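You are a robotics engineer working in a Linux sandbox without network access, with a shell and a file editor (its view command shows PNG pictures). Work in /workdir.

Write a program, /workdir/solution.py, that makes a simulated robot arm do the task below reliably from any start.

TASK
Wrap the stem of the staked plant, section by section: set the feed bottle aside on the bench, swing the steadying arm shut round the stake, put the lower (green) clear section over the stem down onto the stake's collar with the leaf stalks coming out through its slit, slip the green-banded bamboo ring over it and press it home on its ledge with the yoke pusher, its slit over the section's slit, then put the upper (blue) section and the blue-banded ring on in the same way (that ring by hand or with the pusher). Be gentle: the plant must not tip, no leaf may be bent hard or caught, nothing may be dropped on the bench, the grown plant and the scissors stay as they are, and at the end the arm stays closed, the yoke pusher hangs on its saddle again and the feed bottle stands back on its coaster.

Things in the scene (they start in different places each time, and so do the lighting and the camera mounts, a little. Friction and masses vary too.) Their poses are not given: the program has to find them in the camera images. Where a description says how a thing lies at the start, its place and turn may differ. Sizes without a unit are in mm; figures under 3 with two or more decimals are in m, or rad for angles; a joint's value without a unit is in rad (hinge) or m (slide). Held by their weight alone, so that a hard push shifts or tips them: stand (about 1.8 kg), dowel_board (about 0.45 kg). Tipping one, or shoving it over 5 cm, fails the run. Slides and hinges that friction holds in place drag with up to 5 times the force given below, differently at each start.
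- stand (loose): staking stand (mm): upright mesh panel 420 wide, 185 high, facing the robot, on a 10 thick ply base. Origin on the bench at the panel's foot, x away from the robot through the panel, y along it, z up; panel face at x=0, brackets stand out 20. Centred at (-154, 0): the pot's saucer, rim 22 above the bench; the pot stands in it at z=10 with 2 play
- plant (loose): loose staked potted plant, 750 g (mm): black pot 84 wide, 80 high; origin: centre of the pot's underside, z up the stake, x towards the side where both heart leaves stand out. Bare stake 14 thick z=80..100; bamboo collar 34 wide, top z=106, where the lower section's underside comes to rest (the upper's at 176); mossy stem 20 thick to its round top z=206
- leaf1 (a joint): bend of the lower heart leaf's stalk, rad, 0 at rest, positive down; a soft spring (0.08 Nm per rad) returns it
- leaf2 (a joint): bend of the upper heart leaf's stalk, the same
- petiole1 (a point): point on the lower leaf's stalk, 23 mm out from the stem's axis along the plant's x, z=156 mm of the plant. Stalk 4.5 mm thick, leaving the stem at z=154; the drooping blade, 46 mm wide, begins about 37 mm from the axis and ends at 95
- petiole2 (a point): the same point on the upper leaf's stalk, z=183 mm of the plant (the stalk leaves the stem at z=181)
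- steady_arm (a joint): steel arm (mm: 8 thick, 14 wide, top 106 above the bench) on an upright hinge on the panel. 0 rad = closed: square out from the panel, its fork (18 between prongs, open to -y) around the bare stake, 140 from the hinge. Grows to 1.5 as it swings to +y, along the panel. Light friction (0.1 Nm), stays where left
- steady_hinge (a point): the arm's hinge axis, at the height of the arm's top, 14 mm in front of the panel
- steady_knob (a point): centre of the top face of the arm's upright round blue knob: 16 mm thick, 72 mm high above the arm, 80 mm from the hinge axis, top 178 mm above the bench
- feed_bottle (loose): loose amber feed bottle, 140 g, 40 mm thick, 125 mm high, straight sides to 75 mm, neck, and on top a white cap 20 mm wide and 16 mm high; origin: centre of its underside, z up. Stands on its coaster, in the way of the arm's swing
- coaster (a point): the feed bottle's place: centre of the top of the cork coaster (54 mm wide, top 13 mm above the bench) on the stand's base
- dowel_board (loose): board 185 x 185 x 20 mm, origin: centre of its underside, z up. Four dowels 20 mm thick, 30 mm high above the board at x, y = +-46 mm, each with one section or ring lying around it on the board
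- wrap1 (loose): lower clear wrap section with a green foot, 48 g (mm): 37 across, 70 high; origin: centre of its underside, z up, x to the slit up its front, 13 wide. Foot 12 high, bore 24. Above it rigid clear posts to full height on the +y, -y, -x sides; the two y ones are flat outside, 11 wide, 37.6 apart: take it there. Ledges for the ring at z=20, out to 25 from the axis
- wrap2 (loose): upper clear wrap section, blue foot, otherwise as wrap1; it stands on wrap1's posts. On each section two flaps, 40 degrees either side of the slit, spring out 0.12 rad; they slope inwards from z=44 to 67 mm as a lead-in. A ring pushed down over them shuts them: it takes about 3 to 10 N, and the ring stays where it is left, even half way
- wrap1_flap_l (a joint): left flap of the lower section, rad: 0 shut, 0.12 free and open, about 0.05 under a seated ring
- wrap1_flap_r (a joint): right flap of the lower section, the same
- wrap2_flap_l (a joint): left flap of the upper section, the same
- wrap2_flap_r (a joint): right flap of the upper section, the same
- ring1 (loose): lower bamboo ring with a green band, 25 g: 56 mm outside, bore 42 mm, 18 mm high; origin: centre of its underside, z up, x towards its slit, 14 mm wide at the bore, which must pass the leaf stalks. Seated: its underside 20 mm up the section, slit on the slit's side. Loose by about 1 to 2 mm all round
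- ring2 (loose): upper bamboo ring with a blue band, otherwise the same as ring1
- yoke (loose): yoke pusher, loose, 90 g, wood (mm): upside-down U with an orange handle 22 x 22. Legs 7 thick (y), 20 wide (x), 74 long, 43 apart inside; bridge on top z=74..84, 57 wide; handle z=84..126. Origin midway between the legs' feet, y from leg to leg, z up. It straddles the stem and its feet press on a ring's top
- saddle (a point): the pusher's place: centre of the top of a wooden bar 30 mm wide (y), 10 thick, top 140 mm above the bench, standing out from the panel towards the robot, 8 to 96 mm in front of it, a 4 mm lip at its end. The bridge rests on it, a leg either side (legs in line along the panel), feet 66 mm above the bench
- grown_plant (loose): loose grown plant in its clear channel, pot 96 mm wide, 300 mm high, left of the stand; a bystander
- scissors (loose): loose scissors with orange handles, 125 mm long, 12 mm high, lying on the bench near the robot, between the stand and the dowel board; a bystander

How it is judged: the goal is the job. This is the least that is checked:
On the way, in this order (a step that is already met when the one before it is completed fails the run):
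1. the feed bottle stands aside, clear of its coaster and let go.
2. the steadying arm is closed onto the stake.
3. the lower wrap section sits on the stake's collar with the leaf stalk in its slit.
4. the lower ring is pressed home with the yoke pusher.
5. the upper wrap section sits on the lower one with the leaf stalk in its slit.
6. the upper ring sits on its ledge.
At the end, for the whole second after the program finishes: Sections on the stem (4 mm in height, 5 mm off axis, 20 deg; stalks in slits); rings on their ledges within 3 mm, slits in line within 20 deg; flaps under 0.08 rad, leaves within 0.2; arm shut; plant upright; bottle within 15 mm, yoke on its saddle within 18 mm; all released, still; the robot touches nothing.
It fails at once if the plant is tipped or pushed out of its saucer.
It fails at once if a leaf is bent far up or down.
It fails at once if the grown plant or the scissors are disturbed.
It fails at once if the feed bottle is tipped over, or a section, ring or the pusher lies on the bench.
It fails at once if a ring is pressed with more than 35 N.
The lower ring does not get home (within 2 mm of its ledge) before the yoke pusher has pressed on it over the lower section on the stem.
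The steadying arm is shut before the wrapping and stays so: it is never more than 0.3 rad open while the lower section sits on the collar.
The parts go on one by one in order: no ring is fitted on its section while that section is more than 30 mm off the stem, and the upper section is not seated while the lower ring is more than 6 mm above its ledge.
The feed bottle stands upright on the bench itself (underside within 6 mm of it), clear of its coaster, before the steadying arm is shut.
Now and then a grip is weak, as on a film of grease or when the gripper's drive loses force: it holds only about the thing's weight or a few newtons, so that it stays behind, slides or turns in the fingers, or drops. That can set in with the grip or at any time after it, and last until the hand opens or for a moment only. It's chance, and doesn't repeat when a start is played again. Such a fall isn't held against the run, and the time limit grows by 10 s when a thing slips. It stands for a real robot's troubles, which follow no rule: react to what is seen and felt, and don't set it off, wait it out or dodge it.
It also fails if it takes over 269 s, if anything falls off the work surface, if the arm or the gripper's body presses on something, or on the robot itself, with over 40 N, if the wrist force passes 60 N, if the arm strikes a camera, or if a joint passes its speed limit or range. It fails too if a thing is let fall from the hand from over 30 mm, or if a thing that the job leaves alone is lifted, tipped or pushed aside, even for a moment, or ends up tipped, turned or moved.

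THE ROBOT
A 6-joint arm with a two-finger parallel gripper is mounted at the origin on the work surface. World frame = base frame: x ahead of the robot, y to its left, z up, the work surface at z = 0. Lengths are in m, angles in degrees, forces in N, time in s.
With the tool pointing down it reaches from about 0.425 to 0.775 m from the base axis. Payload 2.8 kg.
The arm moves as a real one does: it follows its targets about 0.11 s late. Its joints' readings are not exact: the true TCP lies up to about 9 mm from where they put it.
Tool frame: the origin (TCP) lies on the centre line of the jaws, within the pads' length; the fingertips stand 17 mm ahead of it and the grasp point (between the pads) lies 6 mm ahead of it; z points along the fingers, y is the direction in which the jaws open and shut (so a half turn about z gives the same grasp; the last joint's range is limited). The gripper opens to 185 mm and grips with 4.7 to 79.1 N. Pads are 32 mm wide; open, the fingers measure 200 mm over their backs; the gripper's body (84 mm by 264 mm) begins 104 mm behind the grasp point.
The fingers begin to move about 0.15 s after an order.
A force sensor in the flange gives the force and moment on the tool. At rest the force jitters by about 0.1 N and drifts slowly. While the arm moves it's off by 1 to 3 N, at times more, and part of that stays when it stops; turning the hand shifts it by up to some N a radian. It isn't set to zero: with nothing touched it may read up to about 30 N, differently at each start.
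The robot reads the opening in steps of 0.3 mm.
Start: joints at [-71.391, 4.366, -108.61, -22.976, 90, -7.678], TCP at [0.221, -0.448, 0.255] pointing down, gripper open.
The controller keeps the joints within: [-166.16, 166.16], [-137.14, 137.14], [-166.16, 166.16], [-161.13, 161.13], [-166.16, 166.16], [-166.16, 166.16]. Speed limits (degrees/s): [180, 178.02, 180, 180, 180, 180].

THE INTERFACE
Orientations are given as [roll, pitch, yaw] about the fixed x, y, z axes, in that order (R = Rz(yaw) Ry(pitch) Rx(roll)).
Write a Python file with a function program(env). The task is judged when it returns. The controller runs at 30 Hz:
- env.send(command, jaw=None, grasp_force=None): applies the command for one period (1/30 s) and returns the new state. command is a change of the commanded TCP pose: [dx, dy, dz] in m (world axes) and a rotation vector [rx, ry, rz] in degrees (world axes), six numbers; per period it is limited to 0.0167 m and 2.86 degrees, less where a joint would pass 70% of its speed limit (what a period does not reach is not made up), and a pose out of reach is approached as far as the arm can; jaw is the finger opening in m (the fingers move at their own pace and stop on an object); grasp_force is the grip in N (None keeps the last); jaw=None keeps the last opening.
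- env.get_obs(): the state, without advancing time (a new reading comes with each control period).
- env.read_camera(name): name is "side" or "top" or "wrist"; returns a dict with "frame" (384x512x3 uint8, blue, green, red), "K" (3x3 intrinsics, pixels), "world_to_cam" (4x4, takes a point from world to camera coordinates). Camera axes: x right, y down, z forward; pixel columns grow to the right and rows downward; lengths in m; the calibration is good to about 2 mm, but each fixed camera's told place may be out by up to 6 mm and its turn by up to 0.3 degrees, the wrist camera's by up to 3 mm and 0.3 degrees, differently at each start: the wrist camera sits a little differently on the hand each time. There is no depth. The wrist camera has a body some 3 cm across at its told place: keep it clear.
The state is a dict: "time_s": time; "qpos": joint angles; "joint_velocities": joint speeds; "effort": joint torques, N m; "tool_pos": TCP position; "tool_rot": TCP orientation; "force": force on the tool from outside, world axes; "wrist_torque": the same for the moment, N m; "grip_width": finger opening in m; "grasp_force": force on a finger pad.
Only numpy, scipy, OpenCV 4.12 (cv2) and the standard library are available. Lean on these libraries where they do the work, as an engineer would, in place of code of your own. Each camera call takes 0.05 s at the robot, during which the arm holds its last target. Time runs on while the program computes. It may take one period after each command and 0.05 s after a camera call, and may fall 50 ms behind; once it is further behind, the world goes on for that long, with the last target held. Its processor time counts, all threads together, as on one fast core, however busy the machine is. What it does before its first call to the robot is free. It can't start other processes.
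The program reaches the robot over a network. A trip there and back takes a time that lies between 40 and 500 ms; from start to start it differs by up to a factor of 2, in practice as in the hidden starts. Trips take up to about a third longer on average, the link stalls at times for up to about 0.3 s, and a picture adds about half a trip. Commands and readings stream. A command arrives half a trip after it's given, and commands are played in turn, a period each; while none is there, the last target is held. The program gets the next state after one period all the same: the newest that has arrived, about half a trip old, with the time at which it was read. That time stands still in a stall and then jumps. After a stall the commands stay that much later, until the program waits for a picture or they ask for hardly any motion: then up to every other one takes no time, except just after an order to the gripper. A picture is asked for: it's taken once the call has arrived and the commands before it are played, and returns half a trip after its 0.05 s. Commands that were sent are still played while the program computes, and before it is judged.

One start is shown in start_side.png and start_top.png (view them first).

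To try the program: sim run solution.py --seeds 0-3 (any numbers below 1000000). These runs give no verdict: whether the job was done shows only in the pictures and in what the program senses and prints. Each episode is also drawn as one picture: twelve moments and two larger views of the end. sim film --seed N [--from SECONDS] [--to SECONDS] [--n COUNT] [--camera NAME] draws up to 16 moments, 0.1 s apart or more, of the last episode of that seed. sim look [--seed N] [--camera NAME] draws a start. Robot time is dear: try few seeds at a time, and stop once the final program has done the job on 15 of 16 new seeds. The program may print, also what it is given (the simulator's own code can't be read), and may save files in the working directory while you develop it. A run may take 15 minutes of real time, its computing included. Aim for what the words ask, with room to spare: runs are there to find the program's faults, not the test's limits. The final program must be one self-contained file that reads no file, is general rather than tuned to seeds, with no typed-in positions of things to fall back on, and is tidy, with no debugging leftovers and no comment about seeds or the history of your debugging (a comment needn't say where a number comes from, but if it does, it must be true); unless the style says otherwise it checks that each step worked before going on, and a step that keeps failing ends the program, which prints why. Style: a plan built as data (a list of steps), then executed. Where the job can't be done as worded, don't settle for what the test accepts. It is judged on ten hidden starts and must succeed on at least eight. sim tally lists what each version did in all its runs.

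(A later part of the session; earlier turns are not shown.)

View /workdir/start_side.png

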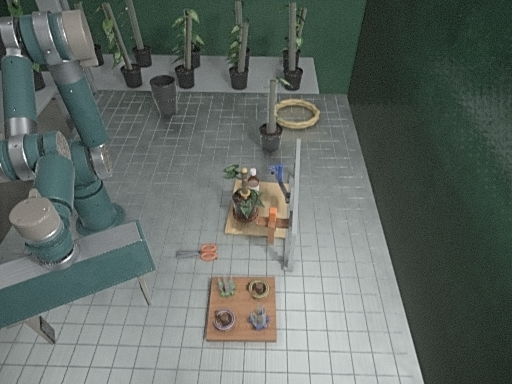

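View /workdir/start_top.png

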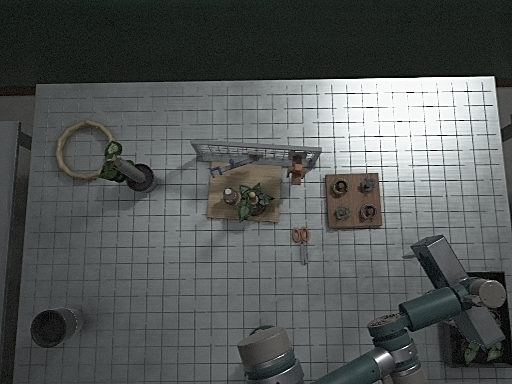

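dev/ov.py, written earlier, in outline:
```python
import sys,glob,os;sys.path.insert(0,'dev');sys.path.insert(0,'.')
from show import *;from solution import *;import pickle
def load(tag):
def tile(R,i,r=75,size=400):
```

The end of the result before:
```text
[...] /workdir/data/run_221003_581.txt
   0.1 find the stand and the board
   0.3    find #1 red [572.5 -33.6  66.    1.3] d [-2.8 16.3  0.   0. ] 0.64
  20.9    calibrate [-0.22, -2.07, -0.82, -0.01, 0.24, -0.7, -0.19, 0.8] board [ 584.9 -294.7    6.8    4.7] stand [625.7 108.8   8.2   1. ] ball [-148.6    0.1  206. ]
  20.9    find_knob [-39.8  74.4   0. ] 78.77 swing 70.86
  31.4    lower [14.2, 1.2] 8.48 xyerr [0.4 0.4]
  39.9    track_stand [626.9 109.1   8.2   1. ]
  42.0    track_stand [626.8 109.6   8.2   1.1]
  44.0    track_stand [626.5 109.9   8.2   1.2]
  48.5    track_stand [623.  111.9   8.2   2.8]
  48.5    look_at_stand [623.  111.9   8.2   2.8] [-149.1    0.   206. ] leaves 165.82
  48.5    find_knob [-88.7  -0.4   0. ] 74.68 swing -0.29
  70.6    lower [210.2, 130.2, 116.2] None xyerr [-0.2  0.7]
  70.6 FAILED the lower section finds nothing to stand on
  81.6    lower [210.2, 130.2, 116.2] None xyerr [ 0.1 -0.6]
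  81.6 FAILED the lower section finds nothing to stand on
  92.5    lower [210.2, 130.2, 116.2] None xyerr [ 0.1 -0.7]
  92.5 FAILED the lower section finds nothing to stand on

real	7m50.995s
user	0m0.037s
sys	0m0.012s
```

```bash
cd /workdir; sed -n '/fit the lower/,$p' data/run_221006_4.txt;  sed -n '/fit the lower/,$p' data/run_221003_581.txt; sed -n '/fit the upper/,/ring home/p' data/run_221268_77.txt; python3 -c "
import sys;sys.path.insert(0,'dev')
from ov import *
R=load('221006');R1=load('221003');R2=load('221282')
grid([tile(R,i) for i in range(18,28)if i<len(R['shots'])]+[tile(R1,i) for i in range(18,23)],5)
ticks(R,56,59,6);print();ticks(R,64,82,12);print();ticks(R1,66,71,6);print();ticks(R2,161,165,6)"
```

View /workdir/dev/m.png

```text
  49.8 fit the lower section
  53.9    find #17 green [ 384.9 -379.7   25.5 -116.2] d [ 0.5 -0.7  0.  -2.3] 0.66
  56.6    find #18 green [ 385.1 -379.9   25.5 -116.1] d [ 0.2 -0.2  0.   0.1] 0.58
  56.6    take lower section [  -0.1   -0.   -60.2 -180. ] 37.38
  57.5    find #19 green [ 384.6 -377.5   33.7 -116.3] d [0.2 1.6 0.  0. ] 0.53
  58.3    lower [25.5] None xyerr [ 0.6 -0.9]
  59.1 FAILED the lower section slips in the fingers
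  61.9 fit the lower section
  63.2    find #20 green [ 384.4 -380.2   25.5 -116.2] d [-0.5 -0.5  0.   0. ] 0.65
  66.8    find #21 green [ 384.6 -380.5   25.5 -116.3] d [ 0.2 -0.4  0.  -0.1] 0.56
  66.8    take lower section [ -0.9  -0.  -59.9 180. ] 37.38
  67.7    find #22 green [ 384.6 -380.5   34.6  243.8] d [0.2 0.1 0.  0. ] 0.57
  72.1    find #23 green [455.7   7.5 239.7 181.5] d [0.3 0.  0.  0. ] 0.67
  81.2    lower [210.0, 130.0, 116.0] None xyerr [-0.  -0.7]
  81.2 FAILED the lower section finds nothing to stand on
  82.8 fit the lower section
  83.8    find #24 green [456.6   5.3 241.7 181.3] d [ 0.  -0.6  0.   0. ] 0.67
  92.3    lower [210.0, 130.0, 116.0] None xyerr [-0.1  0.5]
  92.3 FAILED the lower section finds nothing to stand on
  48.5 fit the lower section
  52.2    find #17 green [ 633.5 -335.8   26.8  159.4] d [ 0.1  1.6  0.  -4.5] 0.72
  55.5    find #18 green [ 633.8 -336.1   26.8  159. ] d [ 0.3 -0.2  0.  -0.4] 0.46
  55.5    take lower section [  0.5   0.  -60.1 180. ] 37.38
  56.3    find #19 green [ 633.1 -335.9   34.6  159.4] d [-0.1  0.4 -0.   0. ] 0.48
  60.7    find #20 green [447.7  32.3 240.4 165.8] d [0.6 0.3 0.  0. ] 0.57
  70.6    lower [210.2, 130.2, 116.2] None xyerr [-0.2  0.7]
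  70.6 FAILED the lower section finds nothing to stand on
  72.3 fit the lower section
  73.3    find #21 green [448.2  31.5 242.  165.7] d [ 0.5 -0.7  0.   0. ] 0.53
  81.6    lower [210.2, 130.2, 116.2] None xyerr [ 0.1 -0.6]
  81.6 FAILED the lower section finds nothing to stand on
  83.2 fit the lower section
  84.2    find #22 green [447.8  33.  241.3 165.9] d [ 0.2 -0.6  0.   0. ] 0.53
  92.5    lower [210.2, 130.2, 116.2] None xyerr [ 0.1 -0.7]
  92.5 FAILED the lower section finds nothing to stand on
 122.0 fit the upper section
 126.1    find #32 blue [ 537.1 -347.2   26.5  126.1] d [ 0.6 -0.   0.  -1.4] 0.78
 130.5    find #33 blue [ 537.2 -348.1   26.5  126.3] d [ 0.1 -0.9  0.   0.2] 0.65
 130.5    take upper section [  -0.3    0.   -61.4 -180. ] 37.38
 131.4    find #34 blue [ 537.5 -348.3   35.3 -233.9] d [0.2 0.  0.  0. ] 0.65
 136.3    find #35 blue [ 435.9   87.7  241.2 -206.3] d [0.3 0.5 0.  0. ] 0.70
 142.5    lower [209.9, 197.0, 183.0] 191.43 xyerr [ 0.9 -0.7]
 144.7    find #36 blue [470.8 155.8 191.4 154.4] d [-0.1  0.   0.   0.7] 0.83
 144.7 slip on the upper ring
 149.3    find #37 blue band [ 628.6 -340.    26.5  164.3] d [-0.5  0.1  0.   0.4] 1.00
 154.4    find #38 blue band [ 628.8 -340.4   26.5  164.2] d [ 0.1 -0.3  0.  -0.1] 1.00
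 154.4    take upper ring [ -0.1  -0.  -18.  180. ] 55.90
 155.3    find #39 blue band [ 627.5 -338.4   32.9  164.2] d [0.1 0.4 0.  0. ] 0.98
 160.5    find #40 blue band [435.5  88.8 279.6 153.7] d [-0.3 -0.3  0.   0. ] 0.97
 165.1    lower [267.4, 254.4] None xyerr [-0.2  0.5]
 169.5    lower [215.4, 209.4] 210.67 xyerr [-0.5  0.4]
 172.3    find #41 blue band [469.7 155.7 210.7 152.9] d [-1.2 -0.   0.  -0.8] 0.88
 172.3 see the upper ring home
56.02 z85.7 e [-0.  -0.1  0.1] tr [-0.2  0.4 -0.7] F [0. 0. 0.] M [0. 0. 0.] w55.6 g0.0
56.22 z85.7 e [-0.  -0.1  0.1] tr [-0.2  0.4 -0.7] F [0.1 0.2 1. ] M [0.1 0.5 0.2] w37.4 g25.0
56.42 z85.7 e [-0.  -0.1  0.1] tr [-0.2  0.4 -0.7] F [0.3 0.6 0.8] M [0.1 0.4 0.2] w37.4 g25.0
56.62 z85.7 e [-0.  -0.1  0.1] tr [-0.2  0.4 -0.7] F [0.3 0.4 0.9] M [0.  0.4 0.1] w37.4 g25.0
57.02 z85.6 e [-0.  -0.  -5.1] tr [-0.2  0.4 -0.7] F [ 0.6  0.2 -0.1] M [-0.1 -0.1  0.4] w37.7 g4.5
57.23 z87.0 e [-1.6  1.9 -7.6] tr [-0.2  0.4 -0.7] F [ 0.7  0.1 -1.1] M [-1.2 -2.4  0.2] w37.7 g4.5
57.42 z93.4 e [-0.7  0.8 -1.1] tr [-0.2  0.4 -0.7] F [ 0.3  0.1 -0.4] M [-0.2  0.1  0.2] w37.7 g4.5
57.82 z94.2 e [-0.2  0.2  1.3] tr [-0.1  0.4 -0.7] F [ 0.6  0.  -0.5] M [0.1 0.  0.1] w37.7 g4.5
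58.02 z94.3 e [-0.1  0.   2.7] tr [-0.1  0.3 -0.7] F [-0.2  0.5 -0.5] M [0.3 0.1 0.3] w37.7 g4.5
58.23 z93.4 e [ 0.6 -0.9  2.6] tr [-0.2  0.5 -0.7] F [-0.   0.5 -0.2] M [0.4 0.8 0.2] w37.7 g4.5
58.42 z92.3 e [ 0.8 -1.2  1.7] tr [-0.2  0.6 -0.7] F [-1.   0.6  0.2] M [1.7 3.5 0.3] w37.7 g4.5
58.63 z91.4 e [ 0.4 -0.8  0.9] tr [-0.2  0.6 -0.7] F [ 0.7 -0.7  0.3] M [-0.5 -0.4 -0.1] w37.7 g4.5
58.83 z90.9 e [-0.  -0.2  0.3] tr [-0.2  0.6 -0.7] F [ 0.8 -0.5 -0.7] M [0.  0.1 0.1] w47.8 g0.0

64.01 z112.3 e [ 0.2  0.8 11.8] tr [-0.6  0.3 -0.7] F [0. 0. 0.] M [0. 0. 0.] w55.6 g0.0
64.40 z92.1 e [-0.7  0.2  3.6] tr [-0.6 -0.1 -0.7] F [-1.2 -0.   0.6] M [ 0.3 -0.   0.2] w55.6 g0.0
64.81 z86.0 e [-0.4 -0.4  0.5] tr [-0.4  0.1 -0.7] F [-0.5  0.5  0.3] M [0.1 0.  0.3] w55.6 g0.0
65.21 z85.7 e [-0.4 -0.5  0.1] tr [-0.3  0.3 -0.8] F [-0.3  0.7  0.4] M [0.1 0.1 0.2] w55.6 g0.0
65.61 z85.7 e [-0.3 -0.6  0.1] tr [-0.   0.7 -0.9] F [-0.7  0.7  0.6] M [0.  0.1 0.1] w55.6 g0.0
65.99 z85.3 e [-0.5 -0.1 -0.2] tr [ 0.3  0.9 -0.8] F [-0.8 -0.4  0.7] M [-0.   0.   0.1] w55.6 g0.0
66.41 z85.4 e [ 0.3  0.6 -0.2] tr [ 0.3  0.9 -0.8] F [-1.7  0.3  1. ] M [0.8 1.9 0.1] w37.4 g26.1
66.80 z85.4 e [ 0.3  0.7 -0.2] tr [ 0.3  0.9 -0.8] F [-1.3  0.2  0.9] M [0.1 0.8 0.2] w37.4 g25.0
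67.42 z87.3 e [-0.8  2.  -7.3] tr [ 0.3  0.9 -0.8] F [-1.2  0.1 -0.8] M [0.1 0.2 0.2] w37.4 g25.0
68.02 z94.2 e [ 0.3  0.7 -2.9] tr [ 0.3  0.9 -0.8] F [-0.8  0.7 -1.1] M [-0.   0.1  0.1] w37.4 g25.0
68.42 z104.5 e [  0.4   0.5 -10. ] tr [ 0.3  0.9 -0.8] F [ 0.2  0.7 -1.3] M [ 0.   0.2 -0. ] w37.4 g25.0
68.82 z120.3 e [ 0.7  0.2 -8.6] tr [ 0.3  0.9 -0.8] F [-1.2  0.3 -0.2] M [0.1 0.1 0.2] w37.4 g25.0
69.22 z162.5 e [ -0.4   1.5 -62.2] tr [ 0.3  0.9 -0.8] F [-0.6  0.8 -1.7] M [0.  0.1 0. ] w37.4 g12.9
69.62 z272.2 e [  0.8   0.1 -27.2] tr [ 0.3  0.9 -0.8] F [-0.5  0.5  0.2] M [0.1 0.  0.1] w37.4 g12.2
70.02 z301.8 e [ -3.  -24.5   1.9] tr [ 0.3  0.9 -0.8] F [-0.3 -0.7 -0.4] M [-1.   0.1  0.3] w37.4 g12.2
70.41 z300.2 e [ -9.9 -54.2   0.4] tr [ 0.3  0.9 -0.8] F [-0.2  0.3 -0.2] M [-0.5  0.   0.1] w37.4 g12.2
70.81 z301.1 e [-11.3 -65.4   1.3] tr [ 0.3  0.9 -0.8] F [ 3.1 -1.3 -0.4] M [-0.2  0.1 -0.1] w37.4 g12.2
71.21 z302.1 e [ -8.1 -53.    2.2] tr [ 0.3  0.9 -0.8] F [ 3.1 -5.3 -1.1] M [ 0.3 -0.1 -0.2] w37.4 g12.2
71.62 z300.1 e [ -5.4 -19.1   0.2] tr [ 0.3  0.9 -0.8] F [ 5.  -3.7 -0.6] M [ 0.6 -0.2 -0.3] w37.4 g12.2
71.99 z299.6 e [-1.3  0.7 -0.3] tr [ 0.3  0.9 -0.8] F [ 4.6 -5.  -0.1] M [-0.3 -0.1 -0.5] w37.4 g12.2
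72.62 z299.9 e [ -8.  -24.3   0. ] tr [ 0.3  0.9 -0.8] F [ 3.7 -6.7 -0.4] M [-1.5  0.3 -0.5] w37.4 g12.2
73.02 z299.6 e [-2.9 -9.8  1.8] tr [ 0.3  0.9 -0.8] F [ 4.9 -3.7 -1.1] M [ 1.2 -0.6 -0.4] w37.4 g12.2
73.42 z292.9 e [0.9 0.6 1. ] tr [ 0.3  0.9 -0.8] F [ 4.3 -4.8 -0.7] M [ 0.1  0.  -0.3] w37.4 g12.2
73.82 z291.7 e [ 0.3  0.6 -0.2] tr [-0.2  0.5 -1.2] F [ 4.2 -5.1 -0.4] M [-0.  -0.1 -0.5] w37.4 g12.2
74.19 z291.0 e [-0.1  0.5 -0.8] tr [-0.2  0.2 -0.8] F [ 4.5 -5.  -0.2] M [ 0.  -0.4 -0.3] w37.4 g12.2
74.62 z291.0 e [ 0.  -0.3  0.6] tr [-0.2 -0.  -0.4] F [ 4.2 -5.2 -0.5] M [-0.1 -0.1 -0.2] w37.4 g12.2
75.01 z289.1 e [-0.2 -0.5  4.2] tr [-0.2  0.2 -0.4] F [ 4.  -5.1  0.4] M [ 0.  -0.2 -0.4] w37.4 g12.2
75.42 z283.1 e [-0.  -0.5  3.8] tr [-0.1  0.6 -0.4] F [ 4.4 -5.4  0.3] M [-0.1 -0.4 -0.4] w37.4 g12.2
75.82 z277.1 e [ 0.1 -0.5  3.4] tr [-0.2  0.9 -0.4] F [ 4.5 -4.  -0.2] M [-0.  -0.2 -0.3] w37.4 g12.2
76.20 z271.7 e [ 0. -0.  5.] tr [-0.2  1.1 -0.4] F [ 4.1 -5.1 -0.7] M [-0.  -0.2 -0.3] w37.4 g12.2
76.61 z261.9 e [-0.2  0.6  6.5] tr [-0.2  0.8 -0.4] F [ 4.6 -5.2 -0.3] M [-0.1 -0.3 -0.2] w37.4 g12.2
77.02 z250.6 e [-0.1  0.6  6.3] tr [-0.1  0.5 -0.4] F [ 4.2 -4.5  0.3] M [ 0.  -0.1 -0.3] w37.4 g12.2
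77.42 z239.4 e [-0.1  0.6  6.3] tr [-0.1  0.1 -0.4] F [ 3.5 -4.5 -0.2] M [ 0.  -0.1 -0.4] w37.4 g12.2
77.81 z228.4 e [ 0.  -0.2  6.6] tr [-0.  -0.2 -0.4] F [ 4.5 -4.6 -0.5] M [-0.1 -0.1 -0.3] w37.4 g12.2
78.22 z217.0 e [ 0.1 -0.7  6.3] tr [-0.1  0.1 -0.4] F [ 4.3 -5.2 -0.7] M [-0.2 -0.2 -0.4] w37.4 g12.2
78.60 z206.3 e [ 0.1 -0.6  6.8] tr [-0.2  0.5 -0.4] F [ 4.4 -4.3  0. ] M [ 0.2 -0.2 -0.4] w37.4 g12.2
79.01 z194.8 e [ 0.1 -0.5  5.9] tr [-0.2  0.9 -0.4] F [ 4.8 -4.7 -0.6] M [-0.3 -0.2 -0.2] w37.4 g12.2
79.42 z188.2 e [0.  0.4 2. ] tr [-0.2  1.  -0.4] F [ 4.6 -5.   0. ] M [-0.  -0.1 -0.3] w37.4 g12.2
79.81 z185.4 e [-0.2  0.7  2. ] tr [-0.2  0.6 -0.4] F [ 4.2 -5.5 -0.6] M [ 0.  -0.2 -0.4] w37.4 g12.2
80.22 z182.9 e [-0.1  0.7  2.3] tr [-0.1  0.2 -0.4] F [ 4.2 -4.6  0.1] M [ 0.  -0.1 -0.4] w37.4 g12.2
80.62 z180.4 e [0.1 0.7 2.7] tr [-0.1 -0.2 -0.4] F [ 4.4 -4.8  1.4] M [ 0.3 -0.2 -0.5] w37.4 g12.2
81.02 z177.3 e [ 0.  -0.5  2.1] tr [-0.1 -0.4 -0.4] F [ 4.2 -4.5  1.8] M [ 1.3  0.  -0.4] w37.4 g12.2
81.39 z175.3 e [ 0.  -0.8 -5.3] tr [-0.1 -0.2 -0.4] F [ 4.2 -5.   1.5] M [ 1.3  0.  -0.5] w37.4 g12.2
81.82 z185.8 e [ -1.4  -0.8 -28.4] tr [-0.1 -0.2 -0.4] F [ 4.7 -4.8 -0.6] M [-0.  -0.3 -0.3] w37.4 g12.2

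66.02 z257.7 e [-0.1 -0.   6.5] tr [-0.2  0.5 -0.2] F [0. 0. 0.] M [0. 0. 0.] w37.4 g11.0
66.22 z252.1 e [-0.1  0.2  6.5] tr [-0.1  0.5 -0.2] F [-0.7  0.8 -0.3] M [ 0.1  0.  -0.1] w37.4 g11.0
66.42 z246.5 e [-0.1  0.2  6.5] tr [-0.1  0.4 -0.2] F [ 0.1  1.4 -1. ] M [ 0.2 -0.1  0.1] w37.4 g11.0
66.62 z240.9 e [-0.   0.2  6.5] tr [-0.1  0.3 -0.2] F [-0.2 -0.1  0.1] M [ 0.2  0.  -0. ] w37.4 g11.0
66.83 z235.1 e [-0.   0.2  6.3] tr [-0.1  0.3 -0.2] F [-0.1  0.1 -0.7] M [ 0.1 -0.2 -0. ] w37.4 g11.0
67.03 z229.5 e [-0.   0.2  6.3] tr [-0.1  0.2 -0.2] F [-0.1  0.7 -0. ] M [-0.  -0.1 -0. ] w37.4 g11.0
67.22 z223.9 e [-0.   0.2  6.3] tr [-0.1  0.1 -0.2] F [-0.3  1.  -0.2] M [ 0.1 -0.1  0. ] w37.4 g11.0
67.42 z218.5 e [-0.   0.2  6.5] tr [-0.1  0.1 -0.2] F [-0.4  0.4 -0.3] M [-0.1 -0.1  0.1] w37.4 g11.0
67.46 z217.3 e [-0.   0.2 10. ] tr [-0.   0.  -0.2] F [-0.1 -0.  -1. ] M [ 0.1  0.  -0. ] w37.4 g11.0
67.82 z211.4 e [0.2 0.2 6.9] tr [-0.  -0.  -0.2] F [-0.2  0.3 -0.7] M [ 0.2 -0.1  0.1] w37.4 g11.0
68.00 z207.6 e [-0.1 -0.1  8.7] tr [-0.1 -0.1 -0.2] F [-0.8  0.8 -0.1] M [-0.1  0.1  0.2] w37.4 g11.0
68.22 z202.4 e [ 0.1 -0.5  9.1] tr [-0.1  0.  -0.2] F [-0.7  0.6 -0.2] M [-0.1 -0.1  0.2] w37.4 g11.0
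68.41 z197.0 e [ 0.  -0.5  7.9] tr [-0.1  0.2 -0.2] F [-0.1  0.3  0. ] M [-0.  -0.2  0.1] w37.4 g11.0
68.61 z191.4 e [ 0.  -0.5  3.7] tr [-0.1  0.3 -0.2] F [-0.1  0.9 -0.7] M [-0.1 -0.2  0.1] w37.4 g11.0
68.81 z189.0 e [ 0.1 -0.5  2.7] tr [-0.1  0.5 -0.2] F [0.1 0.5 0. ] M [ 0.2 -0.2  0.3] w37.4 g11.0
69.01 z187.8 e [ 0.2 -0.5  2.9] tr [-0.2  0.7 -0.2] F [-0.1  0.3 -0.4] M [ 0.1 -0.2  0.1] w37.4 g11.0
69.22 z186.2 e [ 0.2 -0.5  2.7] tr [-0.2  0.8 -0.2] F [-0.1  0.  -1.1] M [ 0.  -0.1  0. ] w37.4 g11.0
69.42 z184.8 e [ 0.1 -0.5  2.7] tr [-0.3  1.  -0.2] F [ 0.3  0.8 -0.6] M [-0.  -0.2  0. ] w37.4 g11.0
69.62 z183.4 e [ 0.1 -0.3  2.7] tr [-0.3  1.1 -0.2] F [-0.   0.6 -0.1] M [-0.  -0.1  0.1] w37.4 g11.0
69.82 z182.0 e [-0.1  0.4  2.7] tr [-0.3  1.1 -0.2] F [-0.1  0.4 -0.5] M [ 0.  -0.1  0.1] w37.4 g11.0
70.02 z180.8 e [-0.   0.7  2.9] tr [-0.3  0.9 -0.2] F [-0.4  0.7  1.1] M [-0.8  0.7  0.1] w37.4 g11.0
70.22 z179.4 e [-0.   0.7  2.9] tr [-0.3  0.7 -0.2] F [0.1 0.5 0.9] M [-0.4 -0.   0.1] w37.4 g11.0
70.42 z177.9 e [-0.1  0.7  2.4] tr [-0.3  0.5 -0.2] F [-0.4  0.5  1.1] M [ 0.6 -0.3  0. ] w37.4 g11.0
70.62 z176.5 e [-0.2  0.7  1.8] tr [-0.2  0.3 -0.2] F [0.  1.3 0.6] M [ 1.  -0.5  0.1] w37.4 g11.0
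70.82 z175.7 e [-0.2  0.7 -3.4] tr [-0.2  0.3 -0.2] F [-0.7  1.   0.8] M [ 0.9 -0.2  0. ] w37.4 g11.0

161.07 z177.0 e [-0.5 -0.7  0.4] tr [-0.9 -0.3 -1.1] F [0. 0. 0.] M [0. 0. 0.] w60.1 g0.0
161.28 z176.6 e [-0.6 -0.7 10. ] tr [-0.8 -0.  -1.1] F [-0.1 -0.   0.8] M [ 0.  0. -0.] w60.1 g0.0
161.47 z166.7 e [-0.6 -0.5 12.1] tr [-0.7  0.1 -1.1] F [-0.7  0.3  0.9] M [ 0.  -0.3 -0. ] w40.0 g0.0
161.59 z159.7 e [-1.  -0.5 17.1] tr [-0.4  0.3 -1.1] F [-0.2  0.1  0.5] M [-0.  -0.3 -0. ] w38.0 g0.0
161.86 z147.2 e [-1.  -0.4 11.3] tr [-0.1  0.4 -1.1] F [-0.3  0.5  0. ] M [-0.1  0.1 -0.1] w38.0 g0.0
162.07 z137.9 e [-0.5 -0.2  6.1] tr [-0.1  0.5 -1.1] F [ 0.2  0.6 -0.7] M [ 0.2 -0.2  0.1] w38.0 g0.0
162.25 z134.3 e [ 0.1 -0.   3.7] tr [ 0.   0.5 -1.1] F [0.  0.1 0.8] M [-0.1 -0.4 -0.1] w38.0 g0.0
162.47 z130.7 e [-0.   0.   0.6] tr [-0.   0.5 -1.1] F [-0.2 -0.3  0.3] M [-0.1 -0.3 -0.1] w38.0 g0.0
162.67 z130.1 e [0.3 0.1 0.1] tr [-0.   0.5 -1.1] F [ 0.5 -0.2  1.1] M [-0.  -0.3 -0.2] w38.0 g0.0
162.87 z129.8 e [ 0.2  0.  -0.3] tr [-0.   0.5 -1.1] F [ 0.2 -0.6  0.6] M [-0.2 -0.2 -0.2] w38.0 g0.0
163.07 z129.8 e [ 0.2  0.  -0.2] tr [-0.   0.5 -1.1] F [ 0.8 -1.   0.5] M [-0.2 -2.4 -0.1] w20.5 g0.5
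163.27 z129.8 e [ 0.2  0.1 -0.3] tr [-0.   0.5 -1.1] F [ 0.3 -0.7  0.7] M [-0.1  0.3 -0.2] w19.2 g35.0
163.47 z129.8 e [ 0.2  0.1 -5.4] tr [-0.   0.5 -1.1] F [ 0.5 -0.7  0.7] M [-0.4 -0.6 -0.1] w19.8 g4.9
163.68 z129.4 e [-1.8 -0.2 -9.6] tr [-0.   0.5 -1.1] F [ 0.8  0.4 -0.6] M [ 0.1 -0.9 -0.1] w19.8 g4.9
163.87 z136.8 e [-0.8 -0.1 -2.2] tr [-0.   0.5 -1.1] F [0.7 0.3 0.8] M [ 0.  -0.1 -0. ] w19.8 g4.9
164.29 z138.3 e [-0.1  0.  -0.7] tr [-0.   0.5 -1.1] F [-0.3 -0.4 -0.6] M [-0.1  0.  -0.1] w19.5 g4.9
164.48 z138.6 e [ 0.1  0.  -0.4] tr [-0.   0.5 -1.1] F [ 0.3 -0.1 -0.9] M [ 0.1  0.3 -0.2] w19.5 g4.9
164.69 z138.8 e [ 0.2  0.1 -0.2] tr [-0.   0.5 -1.1] F [-0.1 -0.2 -0.1] M [ 0.   0.4 -0.2] w19.8 g1.0
164.89 z138.9 e [ 0.2  0.1 -0.2] tr [-0.   0.5 -1.1] F [-0.1 -0.2 -0.4] M [-0.1 -0.2 -0.1] w35.4 g0.0
```

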